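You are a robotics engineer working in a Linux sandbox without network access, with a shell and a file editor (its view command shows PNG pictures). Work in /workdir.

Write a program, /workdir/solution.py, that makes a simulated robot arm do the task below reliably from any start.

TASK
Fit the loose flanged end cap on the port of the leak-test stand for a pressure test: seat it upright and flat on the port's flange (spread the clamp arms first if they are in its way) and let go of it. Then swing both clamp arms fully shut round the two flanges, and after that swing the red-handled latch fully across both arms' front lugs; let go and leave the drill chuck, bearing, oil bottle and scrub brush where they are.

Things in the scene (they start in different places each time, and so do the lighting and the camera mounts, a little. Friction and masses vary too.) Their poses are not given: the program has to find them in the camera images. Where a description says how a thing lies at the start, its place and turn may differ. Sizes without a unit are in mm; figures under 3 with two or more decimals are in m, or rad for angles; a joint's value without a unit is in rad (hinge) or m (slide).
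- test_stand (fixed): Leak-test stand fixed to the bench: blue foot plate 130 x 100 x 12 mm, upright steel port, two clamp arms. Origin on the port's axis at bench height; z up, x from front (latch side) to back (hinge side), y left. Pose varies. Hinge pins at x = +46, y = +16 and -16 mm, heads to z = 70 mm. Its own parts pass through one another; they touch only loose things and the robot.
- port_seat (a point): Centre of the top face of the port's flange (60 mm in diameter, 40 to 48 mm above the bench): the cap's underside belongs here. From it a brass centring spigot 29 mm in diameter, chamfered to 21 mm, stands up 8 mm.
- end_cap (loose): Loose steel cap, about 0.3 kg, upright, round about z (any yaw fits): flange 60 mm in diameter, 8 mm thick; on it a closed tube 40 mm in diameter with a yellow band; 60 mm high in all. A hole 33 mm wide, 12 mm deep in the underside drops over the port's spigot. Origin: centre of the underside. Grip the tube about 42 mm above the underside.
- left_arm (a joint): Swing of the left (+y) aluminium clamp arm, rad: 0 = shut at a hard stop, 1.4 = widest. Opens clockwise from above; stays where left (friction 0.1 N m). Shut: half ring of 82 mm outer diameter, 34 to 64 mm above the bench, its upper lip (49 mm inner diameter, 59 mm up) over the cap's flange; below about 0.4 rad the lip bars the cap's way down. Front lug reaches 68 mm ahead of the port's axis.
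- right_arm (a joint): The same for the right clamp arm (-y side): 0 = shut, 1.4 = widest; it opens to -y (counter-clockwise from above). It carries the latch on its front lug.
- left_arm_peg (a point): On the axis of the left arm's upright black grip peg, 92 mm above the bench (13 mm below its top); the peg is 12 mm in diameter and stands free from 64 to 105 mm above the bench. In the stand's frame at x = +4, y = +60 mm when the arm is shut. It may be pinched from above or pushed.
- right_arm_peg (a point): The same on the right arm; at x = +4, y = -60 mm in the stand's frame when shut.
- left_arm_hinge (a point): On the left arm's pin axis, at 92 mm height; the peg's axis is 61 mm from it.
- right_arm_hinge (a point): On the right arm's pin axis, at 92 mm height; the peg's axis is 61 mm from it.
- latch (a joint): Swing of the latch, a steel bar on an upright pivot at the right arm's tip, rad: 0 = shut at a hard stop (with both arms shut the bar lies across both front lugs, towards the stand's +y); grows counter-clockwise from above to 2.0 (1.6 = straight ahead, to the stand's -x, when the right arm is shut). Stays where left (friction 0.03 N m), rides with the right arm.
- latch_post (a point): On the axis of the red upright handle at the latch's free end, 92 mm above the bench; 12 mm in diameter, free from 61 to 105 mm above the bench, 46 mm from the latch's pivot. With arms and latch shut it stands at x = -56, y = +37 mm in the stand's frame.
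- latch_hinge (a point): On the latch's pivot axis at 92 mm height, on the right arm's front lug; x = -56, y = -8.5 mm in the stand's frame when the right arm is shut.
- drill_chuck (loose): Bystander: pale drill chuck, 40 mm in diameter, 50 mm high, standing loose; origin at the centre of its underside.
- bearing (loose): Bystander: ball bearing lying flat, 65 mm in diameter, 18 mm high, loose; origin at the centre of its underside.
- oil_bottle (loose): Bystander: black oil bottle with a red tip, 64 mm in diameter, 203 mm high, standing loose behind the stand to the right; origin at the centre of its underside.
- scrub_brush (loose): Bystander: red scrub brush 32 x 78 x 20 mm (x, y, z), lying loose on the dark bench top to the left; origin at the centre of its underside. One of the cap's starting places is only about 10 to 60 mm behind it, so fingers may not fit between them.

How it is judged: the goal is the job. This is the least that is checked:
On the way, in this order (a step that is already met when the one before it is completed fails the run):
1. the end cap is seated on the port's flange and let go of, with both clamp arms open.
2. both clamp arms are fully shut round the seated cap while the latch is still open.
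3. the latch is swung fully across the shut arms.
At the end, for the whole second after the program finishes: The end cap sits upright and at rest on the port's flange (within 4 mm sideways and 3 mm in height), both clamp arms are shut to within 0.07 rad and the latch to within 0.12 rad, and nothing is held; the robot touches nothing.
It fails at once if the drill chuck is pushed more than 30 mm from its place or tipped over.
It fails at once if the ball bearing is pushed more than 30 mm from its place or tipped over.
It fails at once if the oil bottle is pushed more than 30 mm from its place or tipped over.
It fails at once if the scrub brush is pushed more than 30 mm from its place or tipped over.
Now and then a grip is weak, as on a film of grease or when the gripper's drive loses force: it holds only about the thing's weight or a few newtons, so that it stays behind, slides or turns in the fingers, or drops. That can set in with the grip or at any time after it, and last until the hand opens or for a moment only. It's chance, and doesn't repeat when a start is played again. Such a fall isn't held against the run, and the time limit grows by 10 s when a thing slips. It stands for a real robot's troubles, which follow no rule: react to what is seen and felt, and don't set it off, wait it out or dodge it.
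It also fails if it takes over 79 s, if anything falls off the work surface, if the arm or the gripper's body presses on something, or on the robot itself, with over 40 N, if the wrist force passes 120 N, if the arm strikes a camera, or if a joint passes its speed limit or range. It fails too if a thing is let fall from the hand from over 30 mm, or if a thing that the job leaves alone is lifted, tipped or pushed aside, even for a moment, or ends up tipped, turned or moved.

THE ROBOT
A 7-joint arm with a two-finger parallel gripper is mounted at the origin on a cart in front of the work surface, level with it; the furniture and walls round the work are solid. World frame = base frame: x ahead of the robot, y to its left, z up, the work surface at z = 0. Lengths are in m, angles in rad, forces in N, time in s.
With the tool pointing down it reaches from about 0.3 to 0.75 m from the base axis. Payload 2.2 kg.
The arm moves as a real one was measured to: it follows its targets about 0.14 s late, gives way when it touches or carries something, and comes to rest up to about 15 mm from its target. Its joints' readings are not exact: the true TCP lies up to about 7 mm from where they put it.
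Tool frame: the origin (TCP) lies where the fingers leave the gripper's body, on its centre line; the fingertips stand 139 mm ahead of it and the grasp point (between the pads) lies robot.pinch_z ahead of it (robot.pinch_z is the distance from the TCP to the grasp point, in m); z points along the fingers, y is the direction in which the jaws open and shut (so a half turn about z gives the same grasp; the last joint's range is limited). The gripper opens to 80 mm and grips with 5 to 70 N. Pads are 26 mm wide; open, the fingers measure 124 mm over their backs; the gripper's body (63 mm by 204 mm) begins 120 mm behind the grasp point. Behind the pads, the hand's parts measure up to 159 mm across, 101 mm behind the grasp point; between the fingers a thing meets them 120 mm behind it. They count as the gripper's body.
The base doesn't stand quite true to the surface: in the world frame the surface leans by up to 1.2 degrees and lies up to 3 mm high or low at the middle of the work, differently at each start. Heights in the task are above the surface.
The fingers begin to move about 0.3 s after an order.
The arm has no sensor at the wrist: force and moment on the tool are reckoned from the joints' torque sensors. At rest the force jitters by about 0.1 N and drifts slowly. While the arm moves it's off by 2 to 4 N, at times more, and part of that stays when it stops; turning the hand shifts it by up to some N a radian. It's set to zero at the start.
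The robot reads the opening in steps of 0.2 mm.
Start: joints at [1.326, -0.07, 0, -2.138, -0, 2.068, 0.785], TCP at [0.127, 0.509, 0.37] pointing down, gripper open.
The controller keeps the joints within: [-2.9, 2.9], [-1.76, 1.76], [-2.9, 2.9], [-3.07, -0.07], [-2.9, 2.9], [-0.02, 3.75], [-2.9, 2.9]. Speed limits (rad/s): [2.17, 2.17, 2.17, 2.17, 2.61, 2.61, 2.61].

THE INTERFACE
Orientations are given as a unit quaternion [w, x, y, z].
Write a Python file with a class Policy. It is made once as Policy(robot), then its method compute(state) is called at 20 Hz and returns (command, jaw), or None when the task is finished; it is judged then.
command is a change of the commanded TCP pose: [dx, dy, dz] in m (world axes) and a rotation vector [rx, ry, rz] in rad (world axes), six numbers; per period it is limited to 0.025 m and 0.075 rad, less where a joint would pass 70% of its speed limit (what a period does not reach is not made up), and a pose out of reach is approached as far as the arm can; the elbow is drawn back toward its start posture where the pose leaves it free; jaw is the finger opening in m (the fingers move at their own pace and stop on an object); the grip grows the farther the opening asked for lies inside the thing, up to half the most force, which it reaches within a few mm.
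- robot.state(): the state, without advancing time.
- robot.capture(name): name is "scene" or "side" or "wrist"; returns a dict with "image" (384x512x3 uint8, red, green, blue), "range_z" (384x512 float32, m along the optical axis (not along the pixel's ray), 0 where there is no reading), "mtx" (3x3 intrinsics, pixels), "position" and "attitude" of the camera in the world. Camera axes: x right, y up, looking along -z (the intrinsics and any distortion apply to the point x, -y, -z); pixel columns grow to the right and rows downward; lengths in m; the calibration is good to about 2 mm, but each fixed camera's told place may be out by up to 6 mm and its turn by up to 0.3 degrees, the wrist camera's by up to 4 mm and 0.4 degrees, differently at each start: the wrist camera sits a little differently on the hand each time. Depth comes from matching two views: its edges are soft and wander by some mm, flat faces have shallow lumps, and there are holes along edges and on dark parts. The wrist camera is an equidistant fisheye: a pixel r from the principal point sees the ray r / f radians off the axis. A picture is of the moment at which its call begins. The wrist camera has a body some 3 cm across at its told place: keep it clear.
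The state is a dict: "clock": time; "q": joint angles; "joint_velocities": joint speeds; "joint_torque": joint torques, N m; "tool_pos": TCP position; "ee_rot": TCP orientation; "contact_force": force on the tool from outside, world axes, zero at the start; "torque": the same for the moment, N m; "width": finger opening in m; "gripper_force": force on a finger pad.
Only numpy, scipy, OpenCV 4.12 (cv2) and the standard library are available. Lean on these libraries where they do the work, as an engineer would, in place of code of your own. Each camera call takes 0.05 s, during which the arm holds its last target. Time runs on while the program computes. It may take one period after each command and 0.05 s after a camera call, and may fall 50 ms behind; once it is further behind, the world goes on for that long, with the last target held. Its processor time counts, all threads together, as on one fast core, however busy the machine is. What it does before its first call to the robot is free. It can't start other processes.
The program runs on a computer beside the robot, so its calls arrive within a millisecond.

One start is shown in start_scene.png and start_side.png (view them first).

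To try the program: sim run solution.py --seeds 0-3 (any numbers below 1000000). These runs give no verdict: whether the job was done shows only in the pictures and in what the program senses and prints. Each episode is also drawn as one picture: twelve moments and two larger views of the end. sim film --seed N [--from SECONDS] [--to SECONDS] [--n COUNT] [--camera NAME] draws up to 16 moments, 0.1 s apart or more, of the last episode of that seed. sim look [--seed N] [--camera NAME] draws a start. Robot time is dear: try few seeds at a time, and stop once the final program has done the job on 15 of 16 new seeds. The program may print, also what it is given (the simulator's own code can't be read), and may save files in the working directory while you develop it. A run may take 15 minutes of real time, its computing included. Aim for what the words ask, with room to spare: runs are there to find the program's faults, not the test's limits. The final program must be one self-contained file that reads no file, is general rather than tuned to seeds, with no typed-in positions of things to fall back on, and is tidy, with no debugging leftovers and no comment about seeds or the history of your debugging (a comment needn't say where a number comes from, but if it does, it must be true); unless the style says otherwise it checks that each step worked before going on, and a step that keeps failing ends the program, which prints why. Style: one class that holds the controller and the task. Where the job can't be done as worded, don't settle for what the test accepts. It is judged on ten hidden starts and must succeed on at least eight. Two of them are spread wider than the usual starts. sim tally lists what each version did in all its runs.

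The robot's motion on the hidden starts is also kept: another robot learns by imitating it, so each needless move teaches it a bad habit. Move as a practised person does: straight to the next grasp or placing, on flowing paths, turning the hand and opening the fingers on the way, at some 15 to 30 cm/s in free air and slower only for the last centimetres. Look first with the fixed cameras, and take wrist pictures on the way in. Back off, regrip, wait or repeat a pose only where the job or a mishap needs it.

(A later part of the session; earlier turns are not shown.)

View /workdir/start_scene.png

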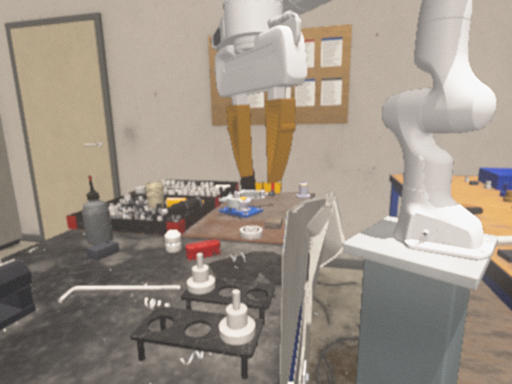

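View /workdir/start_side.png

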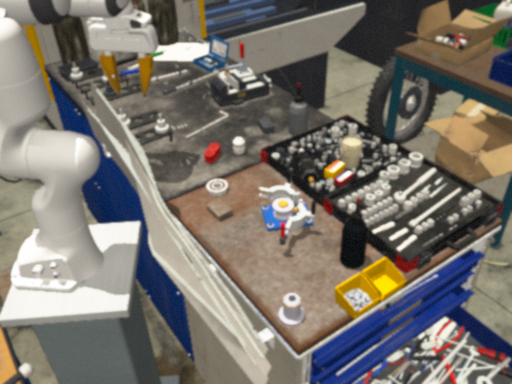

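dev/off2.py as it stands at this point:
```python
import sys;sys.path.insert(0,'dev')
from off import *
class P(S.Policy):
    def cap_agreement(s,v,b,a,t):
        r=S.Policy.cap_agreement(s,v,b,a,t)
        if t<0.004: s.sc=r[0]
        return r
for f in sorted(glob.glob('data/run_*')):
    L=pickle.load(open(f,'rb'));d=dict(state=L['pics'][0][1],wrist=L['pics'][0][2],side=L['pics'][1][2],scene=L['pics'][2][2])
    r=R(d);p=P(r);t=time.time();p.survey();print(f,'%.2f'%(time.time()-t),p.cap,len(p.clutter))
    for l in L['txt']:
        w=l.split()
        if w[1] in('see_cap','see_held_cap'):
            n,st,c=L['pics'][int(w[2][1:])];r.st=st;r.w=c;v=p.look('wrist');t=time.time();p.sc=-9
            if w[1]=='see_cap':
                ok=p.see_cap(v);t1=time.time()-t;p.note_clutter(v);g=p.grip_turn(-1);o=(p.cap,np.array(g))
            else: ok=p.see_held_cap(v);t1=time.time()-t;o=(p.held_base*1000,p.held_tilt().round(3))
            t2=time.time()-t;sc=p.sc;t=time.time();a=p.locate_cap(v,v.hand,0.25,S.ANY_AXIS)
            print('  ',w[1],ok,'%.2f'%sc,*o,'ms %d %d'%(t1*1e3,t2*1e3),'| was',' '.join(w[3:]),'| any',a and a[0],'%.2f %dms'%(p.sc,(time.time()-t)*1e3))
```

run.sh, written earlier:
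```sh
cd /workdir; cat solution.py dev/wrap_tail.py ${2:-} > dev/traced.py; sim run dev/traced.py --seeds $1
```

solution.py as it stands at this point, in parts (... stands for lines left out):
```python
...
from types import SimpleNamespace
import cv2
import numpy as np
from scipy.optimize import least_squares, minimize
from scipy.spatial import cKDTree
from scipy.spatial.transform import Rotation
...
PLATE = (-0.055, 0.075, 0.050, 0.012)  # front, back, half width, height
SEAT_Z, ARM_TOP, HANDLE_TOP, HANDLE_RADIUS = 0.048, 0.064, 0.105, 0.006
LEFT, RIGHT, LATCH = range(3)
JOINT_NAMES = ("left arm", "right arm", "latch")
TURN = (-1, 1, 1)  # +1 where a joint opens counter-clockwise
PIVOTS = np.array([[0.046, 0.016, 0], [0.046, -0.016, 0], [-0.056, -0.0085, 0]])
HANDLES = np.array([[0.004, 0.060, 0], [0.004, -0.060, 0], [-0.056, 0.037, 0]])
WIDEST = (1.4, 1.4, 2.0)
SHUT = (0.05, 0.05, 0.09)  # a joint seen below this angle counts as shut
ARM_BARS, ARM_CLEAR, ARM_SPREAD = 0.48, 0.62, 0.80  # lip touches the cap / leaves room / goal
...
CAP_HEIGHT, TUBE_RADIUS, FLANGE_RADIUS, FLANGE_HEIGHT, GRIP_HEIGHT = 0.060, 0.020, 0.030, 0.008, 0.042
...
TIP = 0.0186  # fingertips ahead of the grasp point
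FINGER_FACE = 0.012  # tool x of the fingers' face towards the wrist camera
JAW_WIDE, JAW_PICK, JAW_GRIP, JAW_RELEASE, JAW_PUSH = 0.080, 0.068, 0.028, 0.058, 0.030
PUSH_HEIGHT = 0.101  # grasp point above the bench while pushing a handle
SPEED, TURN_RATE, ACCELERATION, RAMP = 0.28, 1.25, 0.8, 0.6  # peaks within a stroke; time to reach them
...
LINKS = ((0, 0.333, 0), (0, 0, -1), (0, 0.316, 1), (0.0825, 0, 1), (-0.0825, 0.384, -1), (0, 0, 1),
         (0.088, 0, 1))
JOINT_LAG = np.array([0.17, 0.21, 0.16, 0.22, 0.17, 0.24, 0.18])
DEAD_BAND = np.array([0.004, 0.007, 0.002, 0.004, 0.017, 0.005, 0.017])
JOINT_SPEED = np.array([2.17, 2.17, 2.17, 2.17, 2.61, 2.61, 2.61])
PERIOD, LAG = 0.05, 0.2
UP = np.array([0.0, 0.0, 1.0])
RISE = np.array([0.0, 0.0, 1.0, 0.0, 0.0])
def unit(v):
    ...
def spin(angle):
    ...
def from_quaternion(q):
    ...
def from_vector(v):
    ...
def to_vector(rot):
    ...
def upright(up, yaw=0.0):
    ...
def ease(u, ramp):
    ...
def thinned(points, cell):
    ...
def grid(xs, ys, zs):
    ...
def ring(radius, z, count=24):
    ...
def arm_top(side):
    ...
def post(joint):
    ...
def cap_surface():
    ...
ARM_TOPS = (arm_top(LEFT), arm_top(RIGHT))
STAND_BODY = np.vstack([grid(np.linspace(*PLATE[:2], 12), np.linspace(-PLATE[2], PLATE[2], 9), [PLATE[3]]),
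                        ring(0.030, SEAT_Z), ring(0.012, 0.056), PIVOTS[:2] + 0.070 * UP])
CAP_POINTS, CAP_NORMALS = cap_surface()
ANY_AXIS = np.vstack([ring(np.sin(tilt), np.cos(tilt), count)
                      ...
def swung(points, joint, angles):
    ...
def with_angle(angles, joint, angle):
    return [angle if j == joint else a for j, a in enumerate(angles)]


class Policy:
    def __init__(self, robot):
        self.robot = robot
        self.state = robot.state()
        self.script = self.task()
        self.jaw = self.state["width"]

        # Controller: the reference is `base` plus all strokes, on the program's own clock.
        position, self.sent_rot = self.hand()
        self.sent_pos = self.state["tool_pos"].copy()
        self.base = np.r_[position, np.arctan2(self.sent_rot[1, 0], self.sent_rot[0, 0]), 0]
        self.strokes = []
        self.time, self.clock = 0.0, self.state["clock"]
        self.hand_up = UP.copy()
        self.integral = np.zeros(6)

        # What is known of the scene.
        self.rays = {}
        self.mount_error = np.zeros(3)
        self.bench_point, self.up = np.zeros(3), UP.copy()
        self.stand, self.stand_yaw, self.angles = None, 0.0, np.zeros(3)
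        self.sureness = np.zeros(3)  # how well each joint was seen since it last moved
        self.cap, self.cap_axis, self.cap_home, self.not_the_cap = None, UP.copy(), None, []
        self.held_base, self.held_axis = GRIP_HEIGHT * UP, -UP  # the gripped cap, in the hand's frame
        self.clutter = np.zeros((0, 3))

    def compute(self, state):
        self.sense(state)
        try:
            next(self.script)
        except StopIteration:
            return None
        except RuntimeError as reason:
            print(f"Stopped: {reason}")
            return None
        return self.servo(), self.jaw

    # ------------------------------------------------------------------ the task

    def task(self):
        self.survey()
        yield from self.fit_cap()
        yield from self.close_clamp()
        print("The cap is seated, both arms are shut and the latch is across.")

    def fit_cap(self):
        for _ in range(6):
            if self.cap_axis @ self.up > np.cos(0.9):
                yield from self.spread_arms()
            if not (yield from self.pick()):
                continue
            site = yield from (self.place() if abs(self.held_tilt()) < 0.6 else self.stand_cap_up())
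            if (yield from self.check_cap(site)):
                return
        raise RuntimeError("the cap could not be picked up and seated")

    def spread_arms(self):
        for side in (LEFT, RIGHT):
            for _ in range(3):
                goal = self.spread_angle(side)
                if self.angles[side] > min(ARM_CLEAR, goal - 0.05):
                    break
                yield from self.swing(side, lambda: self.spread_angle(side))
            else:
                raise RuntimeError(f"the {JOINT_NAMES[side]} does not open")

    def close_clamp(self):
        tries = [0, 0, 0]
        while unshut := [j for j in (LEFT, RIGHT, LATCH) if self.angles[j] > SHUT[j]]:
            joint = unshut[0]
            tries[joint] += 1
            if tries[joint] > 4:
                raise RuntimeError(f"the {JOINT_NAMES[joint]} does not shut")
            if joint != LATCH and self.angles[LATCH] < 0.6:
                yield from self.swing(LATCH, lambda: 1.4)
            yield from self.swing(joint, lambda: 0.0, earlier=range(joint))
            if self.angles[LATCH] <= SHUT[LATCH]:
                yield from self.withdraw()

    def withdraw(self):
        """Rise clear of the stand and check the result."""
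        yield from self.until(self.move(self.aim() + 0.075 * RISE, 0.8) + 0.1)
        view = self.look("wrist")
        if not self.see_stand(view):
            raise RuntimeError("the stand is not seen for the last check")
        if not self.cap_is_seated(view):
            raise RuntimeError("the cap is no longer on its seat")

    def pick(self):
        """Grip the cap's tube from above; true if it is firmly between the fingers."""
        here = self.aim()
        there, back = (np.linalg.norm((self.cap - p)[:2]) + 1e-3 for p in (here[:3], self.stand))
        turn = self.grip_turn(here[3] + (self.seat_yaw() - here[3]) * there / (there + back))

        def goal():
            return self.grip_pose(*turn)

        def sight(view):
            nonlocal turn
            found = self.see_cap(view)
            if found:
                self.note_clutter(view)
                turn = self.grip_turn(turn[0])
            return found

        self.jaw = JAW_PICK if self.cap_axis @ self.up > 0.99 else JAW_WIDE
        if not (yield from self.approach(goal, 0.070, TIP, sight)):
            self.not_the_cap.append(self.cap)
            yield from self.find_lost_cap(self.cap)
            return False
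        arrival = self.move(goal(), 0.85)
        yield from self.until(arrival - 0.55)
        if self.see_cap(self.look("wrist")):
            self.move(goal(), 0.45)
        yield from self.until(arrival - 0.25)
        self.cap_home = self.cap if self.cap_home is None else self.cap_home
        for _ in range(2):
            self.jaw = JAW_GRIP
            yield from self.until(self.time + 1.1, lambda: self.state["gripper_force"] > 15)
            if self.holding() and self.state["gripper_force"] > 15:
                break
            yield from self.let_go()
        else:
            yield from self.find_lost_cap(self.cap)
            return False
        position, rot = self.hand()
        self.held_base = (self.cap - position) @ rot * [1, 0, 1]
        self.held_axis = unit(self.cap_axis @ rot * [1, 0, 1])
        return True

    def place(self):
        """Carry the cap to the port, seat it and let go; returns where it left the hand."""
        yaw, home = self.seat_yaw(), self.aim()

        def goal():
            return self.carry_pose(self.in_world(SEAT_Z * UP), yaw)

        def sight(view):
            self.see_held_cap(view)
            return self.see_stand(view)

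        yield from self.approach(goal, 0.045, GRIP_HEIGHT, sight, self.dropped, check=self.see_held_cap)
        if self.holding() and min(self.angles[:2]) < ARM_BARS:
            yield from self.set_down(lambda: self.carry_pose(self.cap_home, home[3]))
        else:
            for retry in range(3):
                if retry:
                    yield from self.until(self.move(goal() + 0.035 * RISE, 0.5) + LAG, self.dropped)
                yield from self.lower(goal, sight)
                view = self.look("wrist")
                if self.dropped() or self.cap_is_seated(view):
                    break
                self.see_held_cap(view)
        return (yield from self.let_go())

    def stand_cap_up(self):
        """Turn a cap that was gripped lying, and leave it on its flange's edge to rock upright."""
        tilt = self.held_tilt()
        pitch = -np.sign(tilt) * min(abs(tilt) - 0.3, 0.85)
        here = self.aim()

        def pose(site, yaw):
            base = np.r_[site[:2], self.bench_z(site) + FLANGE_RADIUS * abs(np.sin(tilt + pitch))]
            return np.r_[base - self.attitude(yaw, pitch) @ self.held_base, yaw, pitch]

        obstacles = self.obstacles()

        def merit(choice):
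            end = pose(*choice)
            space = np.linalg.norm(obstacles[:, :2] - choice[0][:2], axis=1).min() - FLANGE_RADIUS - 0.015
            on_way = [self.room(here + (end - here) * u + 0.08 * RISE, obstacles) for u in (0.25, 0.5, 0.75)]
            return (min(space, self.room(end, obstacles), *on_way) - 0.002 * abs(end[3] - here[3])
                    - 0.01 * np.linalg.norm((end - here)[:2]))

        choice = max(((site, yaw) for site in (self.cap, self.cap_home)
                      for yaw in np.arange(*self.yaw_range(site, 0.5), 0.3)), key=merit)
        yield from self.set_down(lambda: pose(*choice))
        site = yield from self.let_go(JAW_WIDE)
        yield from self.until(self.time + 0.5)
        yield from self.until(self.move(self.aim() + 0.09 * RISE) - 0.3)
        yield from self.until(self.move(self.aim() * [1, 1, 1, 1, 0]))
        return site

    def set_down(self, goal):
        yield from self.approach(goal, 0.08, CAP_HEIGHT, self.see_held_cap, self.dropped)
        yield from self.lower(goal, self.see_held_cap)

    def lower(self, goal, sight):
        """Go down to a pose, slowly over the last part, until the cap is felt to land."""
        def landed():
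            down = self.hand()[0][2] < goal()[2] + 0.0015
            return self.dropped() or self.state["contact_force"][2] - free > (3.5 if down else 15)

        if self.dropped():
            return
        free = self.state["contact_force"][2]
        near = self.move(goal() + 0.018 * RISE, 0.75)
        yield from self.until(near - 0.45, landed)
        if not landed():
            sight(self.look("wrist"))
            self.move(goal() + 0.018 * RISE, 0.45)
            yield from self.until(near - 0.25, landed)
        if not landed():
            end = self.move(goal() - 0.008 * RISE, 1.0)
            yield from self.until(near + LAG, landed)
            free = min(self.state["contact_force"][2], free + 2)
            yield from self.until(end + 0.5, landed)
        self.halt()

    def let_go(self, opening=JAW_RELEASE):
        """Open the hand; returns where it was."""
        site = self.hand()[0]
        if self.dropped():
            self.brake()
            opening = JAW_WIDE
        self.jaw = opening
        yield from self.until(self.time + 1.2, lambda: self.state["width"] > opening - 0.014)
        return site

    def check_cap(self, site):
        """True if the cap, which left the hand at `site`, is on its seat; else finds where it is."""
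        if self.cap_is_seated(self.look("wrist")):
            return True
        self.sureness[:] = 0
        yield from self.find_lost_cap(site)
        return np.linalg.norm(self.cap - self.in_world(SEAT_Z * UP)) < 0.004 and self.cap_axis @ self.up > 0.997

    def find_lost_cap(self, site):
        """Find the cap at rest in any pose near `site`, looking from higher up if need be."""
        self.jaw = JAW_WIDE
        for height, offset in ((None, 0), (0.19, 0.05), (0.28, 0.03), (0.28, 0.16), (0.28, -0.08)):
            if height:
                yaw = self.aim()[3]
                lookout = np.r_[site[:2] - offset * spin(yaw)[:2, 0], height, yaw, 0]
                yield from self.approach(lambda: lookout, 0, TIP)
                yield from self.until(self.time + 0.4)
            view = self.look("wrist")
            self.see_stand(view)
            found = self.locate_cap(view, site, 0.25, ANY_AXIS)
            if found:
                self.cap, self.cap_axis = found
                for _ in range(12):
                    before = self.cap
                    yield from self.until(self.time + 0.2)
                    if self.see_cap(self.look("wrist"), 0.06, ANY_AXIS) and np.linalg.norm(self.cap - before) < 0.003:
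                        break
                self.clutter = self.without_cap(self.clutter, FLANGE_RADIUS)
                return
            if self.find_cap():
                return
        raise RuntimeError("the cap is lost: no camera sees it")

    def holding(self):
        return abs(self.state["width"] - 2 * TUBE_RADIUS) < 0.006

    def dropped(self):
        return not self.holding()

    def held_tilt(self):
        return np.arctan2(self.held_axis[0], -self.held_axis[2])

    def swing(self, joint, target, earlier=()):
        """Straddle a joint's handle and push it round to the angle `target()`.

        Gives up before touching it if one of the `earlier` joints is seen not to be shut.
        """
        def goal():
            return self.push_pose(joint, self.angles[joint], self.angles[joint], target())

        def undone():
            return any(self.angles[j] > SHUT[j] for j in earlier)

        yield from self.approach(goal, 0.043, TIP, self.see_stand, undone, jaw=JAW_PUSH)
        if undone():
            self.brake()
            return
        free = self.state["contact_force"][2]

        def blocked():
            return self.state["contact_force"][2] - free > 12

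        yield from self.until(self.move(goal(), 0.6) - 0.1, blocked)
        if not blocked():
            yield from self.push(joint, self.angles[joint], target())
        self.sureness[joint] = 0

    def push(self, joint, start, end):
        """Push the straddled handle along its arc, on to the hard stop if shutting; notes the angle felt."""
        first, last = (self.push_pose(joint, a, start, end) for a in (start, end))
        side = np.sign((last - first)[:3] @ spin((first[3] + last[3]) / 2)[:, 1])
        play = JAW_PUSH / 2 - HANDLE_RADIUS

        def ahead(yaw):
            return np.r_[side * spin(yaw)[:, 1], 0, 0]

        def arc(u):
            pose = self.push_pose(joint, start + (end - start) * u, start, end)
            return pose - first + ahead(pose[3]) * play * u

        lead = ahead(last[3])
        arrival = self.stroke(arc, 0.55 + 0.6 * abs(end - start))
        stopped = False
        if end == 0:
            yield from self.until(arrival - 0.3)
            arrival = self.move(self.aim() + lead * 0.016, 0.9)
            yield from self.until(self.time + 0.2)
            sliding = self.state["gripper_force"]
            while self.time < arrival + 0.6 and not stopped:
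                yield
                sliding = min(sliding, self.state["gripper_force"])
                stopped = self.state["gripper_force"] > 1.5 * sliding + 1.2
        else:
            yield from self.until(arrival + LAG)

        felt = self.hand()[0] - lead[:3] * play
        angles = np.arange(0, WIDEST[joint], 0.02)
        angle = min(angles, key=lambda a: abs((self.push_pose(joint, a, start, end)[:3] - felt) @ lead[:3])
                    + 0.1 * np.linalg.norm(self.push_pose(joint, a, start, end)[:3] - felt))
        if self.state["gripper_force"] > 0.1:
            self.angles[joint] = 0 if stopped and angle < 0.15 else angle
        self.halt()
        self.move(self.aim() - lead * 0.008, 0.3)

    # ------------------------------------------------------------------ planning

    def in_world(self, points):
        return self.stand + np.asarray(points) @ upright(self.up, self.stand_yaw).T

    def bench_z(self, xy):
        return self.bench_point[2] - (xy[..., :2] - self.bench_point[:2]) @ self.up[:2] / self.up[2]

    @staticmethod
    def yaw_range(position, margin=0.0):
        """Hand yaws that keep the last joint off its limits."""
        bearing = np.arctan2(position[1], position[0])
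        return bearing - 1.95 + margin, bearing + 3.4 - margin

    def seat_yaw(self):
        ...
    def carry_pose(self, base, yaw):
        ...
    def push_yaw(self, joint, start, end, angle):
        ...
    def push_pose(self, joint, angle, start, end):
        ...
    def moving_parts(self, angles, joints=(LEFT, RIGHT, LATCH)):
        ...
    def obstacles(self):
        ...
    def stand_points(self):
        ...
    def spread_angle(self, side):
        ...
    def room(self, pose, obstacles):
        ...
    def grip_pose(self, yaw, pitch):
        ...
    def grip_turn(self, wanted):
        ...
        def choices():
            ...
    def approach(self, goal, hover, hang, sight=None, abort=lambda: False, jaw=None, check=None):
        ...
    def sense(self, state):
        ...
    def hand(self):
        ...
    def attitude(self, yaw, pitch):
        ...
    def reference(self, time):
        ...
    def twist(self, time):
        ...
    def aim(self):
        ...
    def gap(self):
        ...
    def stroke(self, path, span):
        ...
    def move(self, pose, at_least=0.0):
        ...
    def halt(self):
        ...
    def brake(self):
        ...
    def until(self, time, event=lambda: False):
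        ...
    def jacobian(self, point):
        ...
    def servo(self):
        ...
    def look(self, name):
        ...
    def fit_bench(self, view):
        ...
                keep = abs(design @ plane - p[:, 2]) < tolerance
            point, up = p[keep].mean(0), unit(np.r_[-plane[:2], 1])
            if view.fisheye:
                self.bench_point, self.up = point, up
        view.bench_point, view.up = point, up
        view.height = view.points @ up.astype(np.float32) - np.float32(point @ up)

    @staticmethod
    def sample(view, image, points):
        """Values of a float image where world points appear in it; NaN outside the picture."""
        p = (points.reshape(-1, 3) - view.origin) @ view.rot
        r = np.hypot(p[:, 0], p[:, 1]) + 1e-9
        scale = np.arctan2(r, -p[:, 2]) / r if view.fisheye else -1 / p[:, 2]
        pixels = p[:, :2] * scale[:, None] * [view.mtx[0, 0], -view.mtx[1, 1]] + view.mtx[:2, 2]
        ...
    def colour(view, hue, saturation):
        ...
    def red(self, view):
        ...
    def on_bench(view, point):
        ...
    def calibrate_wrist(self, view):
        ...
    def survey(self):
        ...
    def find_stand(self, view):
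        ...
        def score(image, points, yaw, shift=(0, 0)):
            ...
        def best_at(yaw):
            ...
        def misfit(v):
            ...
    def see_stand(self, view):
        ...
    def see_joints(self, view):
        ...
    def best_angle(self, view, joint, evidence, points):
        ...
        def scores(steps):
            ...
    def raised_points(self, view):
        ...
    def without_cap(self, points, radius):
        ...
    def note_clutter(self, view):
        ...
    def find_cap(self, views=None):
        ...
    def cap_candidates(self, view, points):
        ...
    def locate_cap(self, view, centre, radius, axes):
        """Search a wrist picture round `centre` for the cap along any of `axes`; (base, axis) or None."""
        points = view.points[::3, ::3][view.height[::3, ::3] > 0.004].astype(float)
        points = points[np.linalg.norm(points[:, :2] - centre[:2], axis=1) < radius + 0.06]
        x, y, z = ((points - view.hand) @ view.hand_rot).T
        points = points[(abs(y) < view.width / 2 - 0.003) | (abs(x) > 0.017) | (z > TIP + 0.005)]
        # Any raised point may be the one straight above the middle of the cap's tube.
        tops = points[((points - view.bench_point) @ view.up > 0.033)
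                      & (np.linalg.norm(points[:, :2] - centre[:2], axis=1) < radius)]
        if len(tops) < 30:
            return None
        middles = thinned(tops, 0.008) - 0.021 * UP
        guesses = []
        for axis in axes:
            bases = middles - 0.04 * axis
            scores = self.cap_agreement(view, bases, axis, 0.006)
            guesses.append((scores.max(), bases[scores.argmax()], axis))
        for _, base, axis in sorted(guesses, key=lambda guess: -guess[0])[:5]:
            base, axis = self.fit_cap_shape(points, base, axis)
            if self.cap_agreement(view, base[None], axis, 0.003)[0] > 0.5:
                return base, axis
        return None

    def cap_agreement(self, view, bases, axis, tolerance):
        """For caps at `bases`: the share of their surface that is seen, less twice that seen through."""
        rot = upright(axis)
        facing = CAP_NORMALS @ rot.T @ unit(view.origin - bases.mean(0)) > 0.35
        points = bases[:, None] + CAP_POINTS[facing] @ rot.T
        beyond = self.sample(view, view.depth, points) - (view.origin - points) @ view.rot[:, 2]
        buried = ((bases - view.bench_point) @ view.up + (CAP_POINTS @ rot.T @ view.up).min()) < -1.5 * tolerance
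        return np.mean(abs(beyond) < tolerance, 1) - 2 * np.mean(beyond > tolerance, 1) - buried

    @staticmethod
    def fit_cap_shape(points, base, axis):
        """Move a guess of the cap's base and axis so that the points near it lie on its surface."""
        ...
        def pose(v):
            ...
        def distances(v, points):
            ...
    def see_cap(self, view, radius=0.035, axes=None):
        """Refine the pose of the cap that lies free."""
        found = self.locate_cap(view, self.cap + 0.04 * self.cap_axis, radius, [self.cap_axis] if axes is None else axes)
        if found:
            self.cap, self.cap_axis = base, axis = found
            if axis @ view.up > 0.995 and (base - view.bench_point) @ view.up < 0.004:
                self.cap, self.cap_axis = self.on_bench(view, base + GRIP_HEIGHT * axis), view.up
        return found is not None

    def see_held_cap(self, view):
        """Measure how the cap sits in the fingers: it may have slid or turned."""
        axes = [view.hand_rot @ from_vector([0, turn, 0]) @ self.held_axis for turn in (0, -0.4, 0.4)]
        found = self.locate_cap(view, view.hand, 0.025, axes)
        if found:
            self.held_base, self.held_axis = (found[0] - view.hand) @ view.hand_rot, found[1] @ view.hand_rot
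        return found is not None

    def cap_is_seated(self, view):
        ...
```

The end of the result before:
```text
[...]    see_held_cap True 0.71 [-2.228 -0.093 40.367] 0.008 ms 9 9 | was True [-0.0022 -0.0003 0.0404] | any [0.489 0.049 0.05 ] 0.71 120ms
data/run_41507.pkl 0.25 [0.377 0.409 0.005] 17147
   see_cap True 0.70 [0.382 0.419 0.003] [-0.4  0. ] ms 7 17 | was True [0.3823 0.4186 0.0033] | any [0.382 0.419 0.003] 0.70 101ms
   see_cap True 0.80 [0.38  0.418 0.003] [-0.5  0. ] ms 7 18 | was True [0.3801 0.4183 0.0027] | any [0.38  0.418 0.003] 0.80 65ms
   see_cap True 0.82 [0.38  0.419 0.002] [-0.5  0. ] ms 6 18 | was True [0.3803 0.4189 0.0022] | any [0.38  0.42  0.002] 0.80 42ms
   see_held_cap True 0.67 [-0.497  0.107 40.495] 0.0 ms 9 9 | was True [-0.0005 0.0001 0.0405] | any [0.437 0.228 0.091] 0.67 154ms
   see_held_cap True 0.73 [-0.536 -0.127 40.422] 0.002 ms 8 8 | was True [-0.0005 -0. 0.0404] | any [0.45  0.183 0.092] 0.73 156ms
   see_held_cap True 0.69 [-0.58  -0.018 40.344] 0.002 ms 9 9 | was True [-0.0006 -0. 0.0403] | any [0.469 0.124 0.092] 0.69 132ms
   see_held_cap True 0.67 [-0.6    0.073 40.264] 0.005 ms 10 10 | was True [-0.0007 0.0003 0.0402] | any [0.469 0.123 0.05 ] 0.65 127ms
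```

```bash
cd /workdir; python3 - <<'E'
s=open('solution.py').read()
def rep(a,b,new):
    global s
    i=s.index(a);j=s.index(b,i) if b else len(s);s=s[:i]+new+s[j:]
def sub(a,b):
    global s
    assert a in s,a; s=s.replace(a,b)
rep("        rot = upright(axis)\n        facing","    @staticmethod\n    def fit_cap_shape",'''        rot = upright(axis)
        offsets, sights = CAP_POINTS @ rot.T, view.origin - bases
        facing = sights @ rot @ CAP_NORMALS.T > 0.35 * np.linalg.norm(sights, axis=1, keepdims=True)
        depths = (sights @ view.rot[:, 2])[:, None] - offsets @ view.rot[:, 2]
        beyond = self.sample(view, view.depth, bases[:, None] + offsets) - depths
        votes = facing * ((abs(beyond) < tolerance) - 1.0 * (beyond > tolerance))
        buried = (bases - view.bench_point) @ view.up + (offsets @ view.up).min() < -1.2 * tolerance
        return votes.sum(1) / facing.sum(1) - buried

''')
sub("less twice that seen through","less the share seen through")
sub("""        middles = thinned(tops, 0.008) - 0.021 * UP""","""        middles = thinned(tops, 0.007) - 0.021 * UP""")
sub("self.cap_agreement(view, bases, axis, 0.006)","self.cap_agreement(view, bases, axis, 0.007)")
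sub("guess[0])[:5]","guess[0])[:8]")
open('solution.py','w').write(s)
E
OMP_NUM_THREADS=1 OPENBLAS_NUM_THREADS=1 python3 dev/off2.py | sed 's/| was[^|]*//' | awk '{print}' | cut -c1-150
```

```text
data/run_36076.pkl 0.22 [ 0.528 -0.124  0.002] 17444
   see_cap True 0.75 [ 0.526 -0.13   0.   ] [-1.  0.] ms 8 18 | any [ 0.526 -0.13   0.   ] 0.75 471ms
   see_cap True 0.78 [ 0.525 -0.13  -0.   ] [-1.  0.] ms 10 21 | any [ 0.525 -0.129  0.   ] 0.78 431ms
   see_cap True 0.80 [ 0.526 -0.129 -0.   ] [-1.  0.] ms 6 16 | any [ 0.526 -0.129 -0.   ] 0.80 239ms
   see_held_cap True 0.65 [-1.728  0.22  42.422] 0.003 ms 8 8 | any [ 0.508 -0.018  0.121] 0.65 343ms
   see_held_cap True 0.62 [-1.715  0.108 42.489] 0.002 ms 9 9 | any [0.494 0.049 0.122] 0.62 547ms
   see_held_cap True 0.69 [-1.968  0.188 42.315] 0.007 ms 11 11 | any None -0.08 536ms
   see_held_cap True 0.65 [-1.653  0.209 42.364] 0.002 ms 9 9 | any [0.485 0.102 0.117] 0.65 606ms
   see_held_cap True 0.65 [-1.731  0.331 42.303] 0.004 ms 8 9 | any [0.483 0.103 0.048] 0.65 458ms
data/run_37307.pkl 0.23 [ 0.509 -0.098  0.005] 17272
   see_cap True 0.78 [ 0.515 -0.104 -0.001] [-1.  0.] ms 9 20 | any [ 0.515 -0.104 -0.001] 0.78 443ms
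   see_cap True 0.78 [ 0.514 -0.102 -0.001] [-1.  0.] ms 7 18 | any [ 0.514 -0.102 -0.001] 0.78 387ms
   see_cap True 0.78 [ 0.514 -0.103 -0.001] [-1.  0.] ms 7 17 | any [ 0.514 -0.103 -0.001] 0.78 318ms
   see_held_cap True 0.68 [-1.337 -0.405 40.206] 0.009 ms 10 10 | any [ 0.517 -0.054  0.123] 0.70 379ms
   see_held_cap True 0.71 [-1.254 -0.    40.269] 0.003 ms 9 9 | any [0.52  0.012 0.126] 0.71 405ms
   see_held_cap True 0.68 [-1.311 -0.352 40.237] 0.008 ms 10 10 | any [0.523 0.06  0.127] 0.68 417ms
   see_held_cap True 0.73 [-1.511 -0.02  40.158] 0.013 ms 9 9 | any [0.525 0.066 0.122] 0.73 414ms
   see_held_cap True 0.70 [-1.221 -0.038 40.069] 0.003 ms 8 8 | any [0.525 0.065 0.05 ] 0.70 379ms
data/run_39647.pkl 0.23 [0.431 0.456 0.012] 16391
   see_cap True 0.80 [0.428 0.45  0.01 ] [-1.  0.] ms 7 16 | any [0.428 0.45  0.01 ] 0.80 212ms
   see_cap True 0.78 [0.428 0.449 0.01 ] [-1.  0.] ms 7 16 | any [0.428 0.449 0.01 ] 0.78 62ms
   see_cap True 0.80 [0.428 0.45  0.009] [-1.  0.] ms 6 16 | any [0.429 0.45  0.009] 0.80 80ms
   see_held_cap True 0.67 [-0.42  -0.098 39.814] 0.0 ms 8 8 | any [0.495 0.221 0.091] 0.66 322ms
   see_held_cap True 0.71 [-0.536 -0.075 39.816] 0.005 ms 8 8 | any [0.515 0.152 0.092] 0.71 326ms
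   see_held_cap True 0.73 [-0.387  0.153 39.847] 0.001 ms 9 9 | any [0.526 0.095 0.09 ] 0.73 378ms
   see_held_cap True 0.69 [-0.541  0.269 39.657] 0.004 ms 10 10 | any [0.525 0.093 0.054] 0.69 275ms
data/run_39786.pkl 0.23 [0.346 0.399 0.005] 17068
   see_cap True 0.70 [0.355 0.404 0.003] [-1.  0.] ms 7 17 | any [0.355 0.403 0.003] 0.70 535ms
   see_cap True 0.75 [0.354 0.403 0.003] [-1.  0.] ms 8 19 | any [0.354 0.403 0.003] 0.75 188ms
   see_cap True 0.78 [0.354 0.404 0.003] [-1.  0.] ms 8 17 | any [0.354 0.403 0.002] 0.78 80ms
   see_held_cap True 0.68 [-0.541 -0.108 40.673] 0.005 ms 9 9 | any [0.483 0.165 0.093] 0.68 393ms
   see_held_cap True 0.66 [-0.613 -0.184 40.712] 0.008 ms 8 8 | any [0.514 0.11  0.094] 0.66 499ms
   see_held_cap True 0.68 [-0.567  0.053 40.707] 0.008 ms 10 10 | any [0.546 0.063 0.09 ] 0.68 386ms
   see_held_cap True 0.70 [-0.633 -0.179 40.527] 0.01 ms 9 9 | any [0.549 0.064 0.049] 0.70 341ms
data/run_39925.pkl 0.21 [0.488 0.476 0.008] 16931
   see_cap False -9.00 [0.488 0.476 0.008] [-1.  0.] ms 0 11 | any None 0.38 522ms
   see_cap True 0.68 [0.491 0.469 0.003] [-1.  0.] ms 7 19 | any [0.49  0.469 0.003] 0.68 655ms
   see_cap False -9.00 [0.491 0.469 0.003] [-1.  0.] ms 0 13 | any None 0.46 761ms
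   see_cap True 0.77 [0.491 0.469 0.004] [-1.  0.] ms 8 21 | any [0.49  0.469 0.004] 0.77 604ms
   see_cap True 0.75 [0.491 0.469 0.004] [-1.  0.] ms 6 19 | any [0.49  0.469 0.004] 0.75 289ms
   see_cap True 0.75 [0.49  0.469 0.004] [-1.  0.] ms 7 19 | any [0.49  0.469 0.004] 0.75 160ms
   see_held_cap True 0.71 [ 1.914 -0.017 41.063] 0.004 ms 9 9 | any [0.655 0.248 0.046] 0.54 339ms
   see_held_cap True 0.73 [ 1.906  0.235 41.089] 0.003 ms 9 9 | any [0.523 0.136 0.028] 0.54 419ms
   see_held_cap True 0.75 [ 1.75   0.377 41.029] 0.004 ms 8 8 | any [0.504 0.172 0.089] 0.75 287ms
   see_held_cap True 0.75 [ 2.103  0.055 41.033] 0.002 ms 9 9 | any [0.503 0.176 0.048] 0.75 281ms
data/run_40880.pkl 0.22 [0.361 0.454 0.005] 16734
   see_cap True 0.82 [0.37  0.451 0.003] [-1.  0.] ms 7 17 | any [0.656 0.239 0.047] 0.54 227ms
   see_cap True 0.79 [0.37  0.451 0.003] [-1.  0.] ms 6 16 | any [0.37  0.451 0.003] 0.79 120ms
   see_cap True 0.80 [0.371 0.451 0.004] [-1.  0.] ms 8 19 | any [0.371 0.451 0.004] 0.80 107ms
   see_held_cap True 0.61 [-1.996 -0.004 39.953] 0.005 ms 10 10 | any None 0.33 478ms
   see_held_cap True 0.70 [-2.14 -0.13 39.91] 0.007 ms 8 8 | any [0.486 0.092 0.09 ] 0.70 445ms
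   see_held_cap True 0.70 [-2.206 -0.235 39.904] 0.009 ms 9 9 | any [0.502 0.039 0.088] 0.70 370ms
   see_held_cap True 0.68 [-2.134 -0.266 39.823] 0.009 ms 10 10 | any [0.507 0.035 0.044] 0.68 324ms
data/run_41144.pkl 0.22 [0.493 0.212 0.004] 16564
   see_cap True 0.78 [0.503 0.199 0.003] [-1.574  0.   ] ms 7 17 | any [0.503 0.199 0.003] 0.78 195ms
   see_cap True 0.78 [0.502 0.199 0.002] [-1.3  0. ] ms 6 16 | any [0.502 0.199 0.002] 0.78 195ms
   see_cap True 0.75 [0.502 0.199 0.001] [-1.3  0. ] ms 6 15 | any [0.501 0.198 0.001] 0.75 212ms
   see_held_cap True 0.68 [-2.331 -0.153 40.549] 0.012 ms 7 7 | any [0.5   0.188 0.125] 0.68 284ms
   see_held_cap True 0.67 [-2.098 -0.042 40.534] 0.007 ms 8 8 | any [0.491 0.103 0.123] 0.67 364ms
   see_held_cap True 0.66 [-2.251 -0.124 40.6  ] 0.009 ms 8 8 | any [0.49  0.045 0.121] 0.66 364ms
   see_held_cap True 0.71 [-2.228 -0.096 40.368] 0.008 ms 9 9 | any [0.489 0.049 0.05 ] 0.71 322ms
data/run_41507.pkl 0.22 [0.377 0.409 0.005] 17147
   see_cap True 0.72 [0.382 0.419 0.003] [-0.4  0. ] ms 8 17 | any [0.382 0.419 0.003] 0.72 290ms
   see_cap True 0.80 [0.38  0.418 0.003] [-0.5  0. ] ms 7 16 | any [0.38  0.418 0.003] 0.80 156ms
   see_cap True 0.80 [0.38  0.419 0.002] [-0.5  0. ] ms 8 18 | any [0.38  0.42  0.002] 0.80 88ms
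   see_held_cap True 0.69 [-0.481  0.11  40.499] -0.0 ms 8 8 | any [0.437 0.228 0.091] 0.69 541ms
   see_held_cap True 0.73 [-0.534 -0.124 40.423] 0.002 ms 9 9 | any [0.45  0.183 0.092] 0.73 565ms
   see_held_cap True 0.71 [-0.502 -0.042 40.366] 0.0 ms 9 9 | any [0.469 0.124 0.092] 0.71 500ms
   see_held_cap True 0.69 [-0.585  0.047 40.267] 0.005 ms 9 9 | any [0.469 0.123 0.05 ] 0.69 327ms
```

```bash
cd /workdir; python3 - <<'E'
s=open('solution.py').read()
def rep(a,b,new):
    global s
    i=s.index(a);j=s.index(b,i) if b else len(s);s=s[:i]+new+s[j:]
def sub(a,b):
    global s
    assert a in s,a; s=s.replace(a,b)
rep("        points = view.points[::3, ::3][view.height","        points = points[np.linalg.norm(points[:, :2] - centre","""        pale = (view.hsv[::3, ::3, 1] < 70) & (view.hsv[::3, ::3, 2] > 45)
        points = view.points[::3, ::3][pale & (view.height[::3, ::3] > 0.004)].astype(float)
""")
rep("        guesses = []\n","    def cap_agreement",'''        scores = np.array([self.cap_agreement(view, middles - 0.04 * axis, axis, 0.007, 1) for axis in axes])
        for _ in range(6):
            which, where = np.unravel_index(scores.argmax(), scores.shape)
            base, axis = self.fit_cap_shape(points, middles[where] - 0.04 * axes[which], axes[which])
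            if self.cap_agreement(view, base[None], axis, 0.003, 2)[0] > 0.5:
                return base, axis
            tried = np.outer(axes @ axes[which] > 0.6, np.linalg.norm(middles - middles[where], axis=1) < 0.015)
            scores[tried] -= 0.25
        return None

''')
sub("bases, axis, tolerance):","bases, axis, tolerance, penalty):");sub("- 1.0 * (beyond > tolerance)","- penalty * (beyond > tolerance)")
sub("less the share seen through","less a penalty on what is seen through")
sub("[self.cap_axis] if axes is None else axes","self.cap_axis[None] if axes is None else axes")
sub("axes = [view.hand_rot @ from_vector([0, turn, 0]) @ self.held_axis for turn in (0, -0.4, 0.4)]","axes = np.array([view.hand_rot @ from_vector([0, turn, 0]) @ self.held_axis for turn in (0, -0.4, 0.4)])")
sub("self.locate_cap(view, site, 0.25, ANY_AXIS)","self.locate_cap(view, site, 0.22, ANY_AXIS)")
open('solution.py','w').write(s)
E
sed -i 's/v,b,a,t)/v,b,a,t,k)/; s/0.25,S.ANY/0.22,S.ANY/' dev/off2.py
OMP_NUM_THREADS=1 OPENBLAS_NUM_THREADS=1 python3 dev/off2.py | sed 's/| was[^|]*//' | cut -c1-150
```

```text
data/run_36076.pkl 0.23 [ 0.528 -0.124  0.002] 17444
   see_cap True 0.72 [ 0.526 -0.129  0.   ] [-1.  0.] ms 9 19 | any [ 0.526 -0.129  0.   ] 0.72 217ms
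   see_cap True 0.78 [ 0.525 -0.129 -0.   ] [-1.  0.] ms 10 20 | any [ 0.525 -0.129  0.   ] 0.78 183ms
   see_cap True 0.80 [ 0.526 -0.129 -0.   ] [-1.  0.] ms 8 18 | any [ 0.526 -0.129 -0.   ] 0.80 140ms
   see_held_cap True 0.60 [-1.713  0.23  42.452] 0.002 ms 9 9 | any [ 0.508 -0.018  0.121] 0.60 204ms
   see_held_cap True 0.54 [-1.775  0.069 42.411] 0.0 ms 10 10 | any [0.494 0.049 0.122] 0.54 207ms
   see_held_cap True 0.65 [-1.951  0.192 42.34 ] 0.005 ms 9 9 | any [0.485 0.099 0.121] 0.65 192ms
   see_held_cap True 0.60 [-1.64   0.155 42.376] -0.0 ms 8 8 | any [0.485 0.102 0.117] 0.60 180ms
   see_held_cap True 0.62 [-1.634  0.401 42.343] -0.003 ms 8 8 | any [0.483 0.103 0.048] 0.62 201ms
data/run_37307.pkl 0.23 [ 0.509 -0.098  0.005] 17272
   see_cap True 0.78 [ 0.516 -0.104 -0.001] [-1.  0.] ms 12 24 | any [ 0.515 -0.104 -0.001] 0.78 185ms
   see_cap True 0.78 [ 0.515 -0.102 -0.001] [-1.  0.] ms 8 20 | any [ 0.514 -0.102 -0.001] 0.78 220ms
   see_cap True 0.78 [ 0.514 -0.103 -0.001] [-1.  0.] ms 7 18 | any [ 0.514 -0.103 -0.001] 0.78 193ms
   see_held_cap True 0.68 [-1.328 -0.427 40.216] 0.009 ms 10 10 | any [ 0.518 -0.054  0.123] 0.68 191ms
   see_held_cap True 0.70 [-1.349 -0.142 40.217] 0.006 ms 9 9 | any [0.52  0.012 0.127] 0.71 186ms
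   see_held_cap True 0.66 [-1.298 -0.374 40.258] 0.006 ms 9 9 | any [0.523 0.06  0.126] 0.66 170ms
   see_held_cap True 0.73 [-1.492 -0.032 40.18 ] 0.01 ms 9 9 | any [0.525 0.066 0.122] 0.73 175ms
   see_held_cap True 0.75 [-1.023 -0.077 40.24 ] -0.005 ms 9 9 | any [0.525 0.064 0.05 ] 0.75 219ms
data/run_39647.pkl 0.23 [0.431 0.456 0.012] 16391
   see_cap True 0.80 [0.428 0.449 0.01 ] [-1.  0.] ms 7 17 | any [0.428 0.45  0.01 ] 0.80 158ms
   see_cap True 0.78 [0.427 0.449 0.01 ] [-1.  0.] ms 7 16 | any [0.428 0.449 0.01 ] 0.78 29ms
   see_cap True 0.80 [0.428 0.45  0.009] [-1.  0.] ms 6 16 | any [0.429 0.45  0.009] 0.80 38ms
   see_held_cap True 0.62 [-0.525 -0.115 39.777] 0.001 ms 8 8 | any [0.495 0.221 0.091] 0.62 166ms
   see_held_cap True 0.71 [-0.391 -0.209 39.844] -0.001 ms 8 8 | any [0.515 0.152 0.092] 0.71 188ms
   see_held_cap True 0.71 [-0.389  0.295 39.842] -0.002 ms 8 8 | any [0.526 0.095 0.09 ] 0.71 185ms
   see_held_cap True 0.69 [-0.46   0.262 39.669] -0.001 ms 9 9 | any [0.525 0.093 0.054] 0.69 161ms
data/run_39786.pkl 0.21 [0.346 0.399 0.005] 17068
   see_cap True 0.68 [0.355 0.403 0.003] [-1.  0.] ms 7 17 | any [0.355 0.403 0.003] 0.68 295ms
   see_cap True 0.75 [0.354 0.403 0.003] [-1.  0.] ms 8 18 | any [0.354 0.403 0.003] 0.75 149ms
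   see_cap True 0.78 [0.354 0.404 0.003] [-1.  0.] ms 7 16 | any [0.354 0.403 0.002] 0.78 41ms
   see_held_cap True 0.68 [-0.514 -0.134 40.697] 0.002 ms 9 9 | any [0.483 0.165 0.093] 0.68 202ms
   see_held_cap True 0.67 [-0.423  0.055 40.759] -0.001 ms 8 8 | any [0.514 0.11  0.094] 0.67 235ms
   see_held_cap True 0.70 [-0.436  0.073 40.784] 0.004 ms 9 9 | any [0.546 0.063 0.09 ] 0.70 206ms
   see_held_cap True 0.68 [-0.528 -0.039 40.557] 0.004 ms 9 9 | any [0.549 0.064 0.049] 0.68 238ms
data/run_39925.pkl 0.22 [0.488 0.476 0.008] 16931
   see_cap False -9.00 [0.488 0.476 0.008] [-1.  0.] ms 0 11 | any None -0.83 289ms
   see_cap True 0.67 [0.491 0.469 0.003] [-1.  0.] ms 6 18 | any [0.491 0.469 0.003] 0.67 368ms
   see_cap False -9.00 [0.491 0.469 0.003] [-1.  0.] ms 0 11 | any None -0.17 353ms
   see_cap True 0.72 [0.491 0.469 0.004] [-1.  0.] ms 6 18 | any [0.49  0.469 0.004] 0.72 310ms
   see_cap True 0.73 [0.491 0.469 0.004] [-1.  0.] ms 6 19 | any [0.49  0.469 0.004] 0.73 214ms
   see_cap True 0.72 [0.491 0.469 0.004] [-1.  0.] ms 6 18 | any [0.491 0.469 0.004] 0.72 114ms
   see_held_cap True 0.70 [ 1.791  0.238 41.057] 0.006 ms 9 9 | any [0.503 0.297 0.096] 0.70 230ms
   see_held_cap True 0.70 [ 1.826  0.311 41.019] 0.006 ms 8 8 | any [0.504 0.23  0.091] 0.70 272ms
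   see_held_cap True 0.77 [ 1.833  0.318 41.026] 0.001 ms 8 8 | any [0.504 0.171 0.089] 0.77 161ms
   see_held_cap True 0.75 [ 2.127  0.109 41.048] -0.001 ms 9 9 | any [0.503 0.176 0.048] 0.75 181ms
data/run_40880.pkl 0.22 [0.361 0.454 0.005] 16734
   see_cap True 0.78 [0.369 0.451 0.003] [-1.  0.] ms 7 17 | any [0.37  0.451 0.003] 0.78 84ms
   see_cap True 0.75 [0.37  0.451 0.003] [-1.  0.] ms 6 16 | any [0.37  0.451 0.003] 0.75 70ms
   see_cap True 0.80 [0.371 0.451 0.004] [-1.  0.] ms 8 18 | any [0.371 0.451 0.004] 0.80 57ms
   see_held_cap True 0.64 [-2.059 -0.087 39.883] 0.007 ms 10 10 | any None -0.35 227ms
   see_held_cap True 0.70 [-2.101 -0.13  39.916] 0.004 ms 9 9 | any [0.486 0.092 0.09 ] 0.70 254ms
   see_held_cap True 0.70 [-2.105 -0.011 39.913] 0.005 ms 8 8 | any [0.502 0.039 0.088] 0.70 223ms
   see_held_cap True 0.68 [-2.079 -0.235 39.858] 0.007 ms 9 9 | any [0.507 0.035 0.044] 0.68 240ms
data/run_41144.pkl 0.24 [0.493 0.212 0.004] 16564
   see_cap True 0.78 [0.503 0.199 0.003] [-1.574  0.   ] ms 8 19 | any [0.503 0.199 0.003] 0.78 126ms
   see_cap True 0.78 [0.502 0.199 0.002] [-1.3  0. ] ms 10 21 | any [0.502 0.199 0.002] 0.78 118ms
   see_cap True 0.75 [0.502 0.199 0.001] [-1.3  0. ] ms 7 18 | any [0.501 0.198 0.001] 0.75 140ms
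   see_held_cap True 0.68 [-2.389 -0.059 40.53 ] 0.012 ms 10 10 | any [0.5   0.188 0.125] 0.68 200ms
   see_held_cap True 0.65 [-2.109  0.015 40.584] 0.006 ms 9 9 | any [0.491 0.103 0.123] 0.65 188ms
   see_held_cap True 0.66 [-2.331 -0.198 40.54 ] 0.009 ms 10 10 | any [0.49  0.045 0.121] 0.66 211ms
   see_held_cap True 0.71 [-2.203 -0.093 40.377] 0.006 ms 10 10 | any [0.489 0.049 0.05 ] 0.71 237ms
data/run_41507.pkl 0.23 [0.377 0.409 0.005] 17147
   see_cap True 0.70 [0.382 0.419 0.003] [-0.4  0. ] ms 9 18 | any [0.382 0.419 0.003] 0.70 229ms
   see_cap True 0.78 [0.38  0.418 0.003] [-0.5  0. ] ms 7 17 | any [0.38  0.418 0.003] 0.78 117ms
   see_cap True 0.80 [0.38  0.42  0.002] [-0.5  0. ] ms 7 17 | any [0.38  0.42  0.002] 0.80 52ms
   see_held_cap True 0.66 [-0.68   0.126 40.362] 0.004 ms 9 9 | any [0.437 0.228 0.091] 0.66 172ms
   see_held_cap True 0.58 [-0.486  0.063 40.442] -0.003 ms 8 8 | any [0.45  0.183 0.092] 0.73 181ms
   see_held_cap True 0.69 [-0.543 -0.001 40.364] 0.0 ms 9 9 | any [0.469 0.124 0.092] 0.69 206ms
   see_held_cap True 0.65 [-0.558  0.118 40.3  ] 0.001 ms 8 8 | any [0.469 0.123 0.05 ] 0.65 199ms
```

```bash
cd /workdir; sed -i 's/0.003, 2)\[0\] > 0.5:/0.003, 2)[0] > 0.45:/; s/(view.hsv\[::3, ::3, 1\] < 70)/(view.hsv[::3, ::3, 1] < 80)/' solution.py; bash dev/run.sh 10-17 | grep -v drawn
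```

```text
seed 10: ran (18.88 s, 0.33 s of it while the program computed)
  peaks (forces smoothed over 0.04 s; joint_speed as a share of its limit): {'wrist_N': 8.17, 'joint_speed': 0.47}
  printed:
    The cap is seated, both arms are shut and the latch is across.
    /workdir/data/run_40722.pkl angles [-0.0148 -0.0104 -0.0076] [0.5233 0.748  0.6913] steps ['0.15pick', '3.17place', '5.17lower', '6.57let_go', '7.02check_cap', '7.07swing0', '8.27push0', '9.67swing1', '11.22push1', '12.67swing2', '14.62push2', '16.52withdraw']
seed 11: ran (22.89 s, 0.34 s of it while the program computed)
  peaks (forces smoothed over 0.04 s; joint_speed as a share of its limit): {'wrist_N': 7.9, 'joint_speed': 0.39}
  printed:
    The cap is seated, both arms are shut and the latch is across.
    /workdir/data/run_37785.pkl angles [-0.0168 -0.0111 -0.015 ] [0.5946 0.7563 0.678 ] steps ['0.15swing0', '3.62push0', '4.62pick', '7.62place', '9.43lower', '10.88let_go', '11.32check_cap', '11.38swing0', '12.62push0', '14.03swing1', '15.57push1', '17.12swing2', '18.82push2', '20.57withdraw']
seed 12: ran (22.67 s, 0.37 s of it while the program computed)
  peaks (forces smoothed over 0.04 s; joint_speed as a share of its limit): {'wrist_N': 8.6, 'joint_speed': 0.43}
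  printed:
    The cap is seated, both arms are shut and the latch is across.
    /workdir/data/run_39019.pkl angles [-0.0176 -0.0102 -0.039 ] [0.5774 0.7469 0.7538] steps ['0.15swing0', '3.53push0', '4.43pick', '7.43place', '9.08lower', '10.48let_go', '10.93check_cap', '10.98swing0', '12.23push0', '13.63swing1', '15.18push1', '16.58swing2', '18.43push2', '20.28withdraw']
seed 13: ran (23.23 s, 0.33 s of it while the program computed)
  peaks (forces smoothed over 0.04 s; joint_speed as a share of its limit): {'wrist_N': 7.66, 'joint_speed': 0.48}
  printed:
    The cap is seated, both arms are shut and the latch is across.
    /workdir/data/run_41791.pkl angles [-0.0176 -0.0042 -0.0291] [0.6091 0.7589 0.7156] steps ['0.15swing0', '3.48push0', '4.53pick', '7.53place', '9.38lower', '10.73let_go', '11.18check_cap', '11.23swing0', '12.48push0', '13.88swing1', '15.43push1', '16.98swing2', '19.03push2', '20.93withdraw']
seed 14: ran (19.36 s, 0.36 s of it while the program computed)
  peaks (forces smoothed over 0.04 s; joint_speed as a share of its limit): {'wrist_N': 8.18, 'joint_speed': 0.53}
  printed:
    The cap is seated, both arms are shut and the latch is across.
    /workdir/data/run_40404.pkl angles [-0.0179 -0.004  -0.0267] [0.5881 0.7454 0.7082] steps ['0.15pick', '3.19place', '5.59lower', '6.99let_go', '7.44check_cap', '7.49swing0', '8.74push0', '9.99swing1', '11.54push1', '12.99swing2', '15.14push2', '17.04withdraw']
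seed 15: ran (18.97 s, 0.27 s of it while the program computed)
  peaks (forces smoothed over 0.04 s; joint_speed as a share of its limit): {'wrist_N': 8.44, 'joint_speed': 0.43}
  printed:
    The cap is seated, both arms are shut and the latch is across.
    /workdir/data/run_40907.pkl angles [-0.018  -0.0047 -0.0226] [0.5599 0.7419 0.7291] steps ['0.15pick', '3.17place', '5.27lower', '6.72let_go', '7.17check_cap', '7.22swing0', '8.42push0', '9.87swing1', '11.42push1', '12.82swing2', '14.97push2', '16.72withdraw']
seed 16: ran (18.92 s, 0.27 s of it while the program computed)
  peaks (forces smoothed over 0.04 s; joint_speed as a share of its limit): {'wrist_N': 8.24, 'joint_speed': 0.49}
  printed:
    The cap is seated, both arms are shut and the latch is across.
    /workdir/data/run_41653.pkl angles [-0.0164 -0.0077 -0.0163] [0.5968 0.73   0.6751] steps ['0.15pick', '3.42place', '5.17lower', '6.57let_go', '7.02check_cap', '7.07swing0', '8.32push0', '9.67swing1', '11.22push1', '12.47swing2', '14.72push2', '16.67withdraw']
seed 17: ran (22.07 s, 0.27 s of it while the program computed)
  peaks (forces smoothed over 0.04 s; joint_speed as a share of its limit): {'wrist_N': 8.68, 'joint_speed': 0.44}
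  printed:
    The cap is seated, both arms are shut and the latch is across.
    /workdir/data/run_38577.pkl angles [-0.0188 -0.0027 -0.033 ] [0.6239 0.753  0.7822] steps ['0.15swing0', '3.42push0', '4.42pick', '7.12place', '8.52lower', '9.97let_go', '10.42check_cap', '10.47swing0', '11.72push0', '13.07swing1', '14.62push1', '16.07swing2', '17.97push2', '19.77withdraw']
8 run
```

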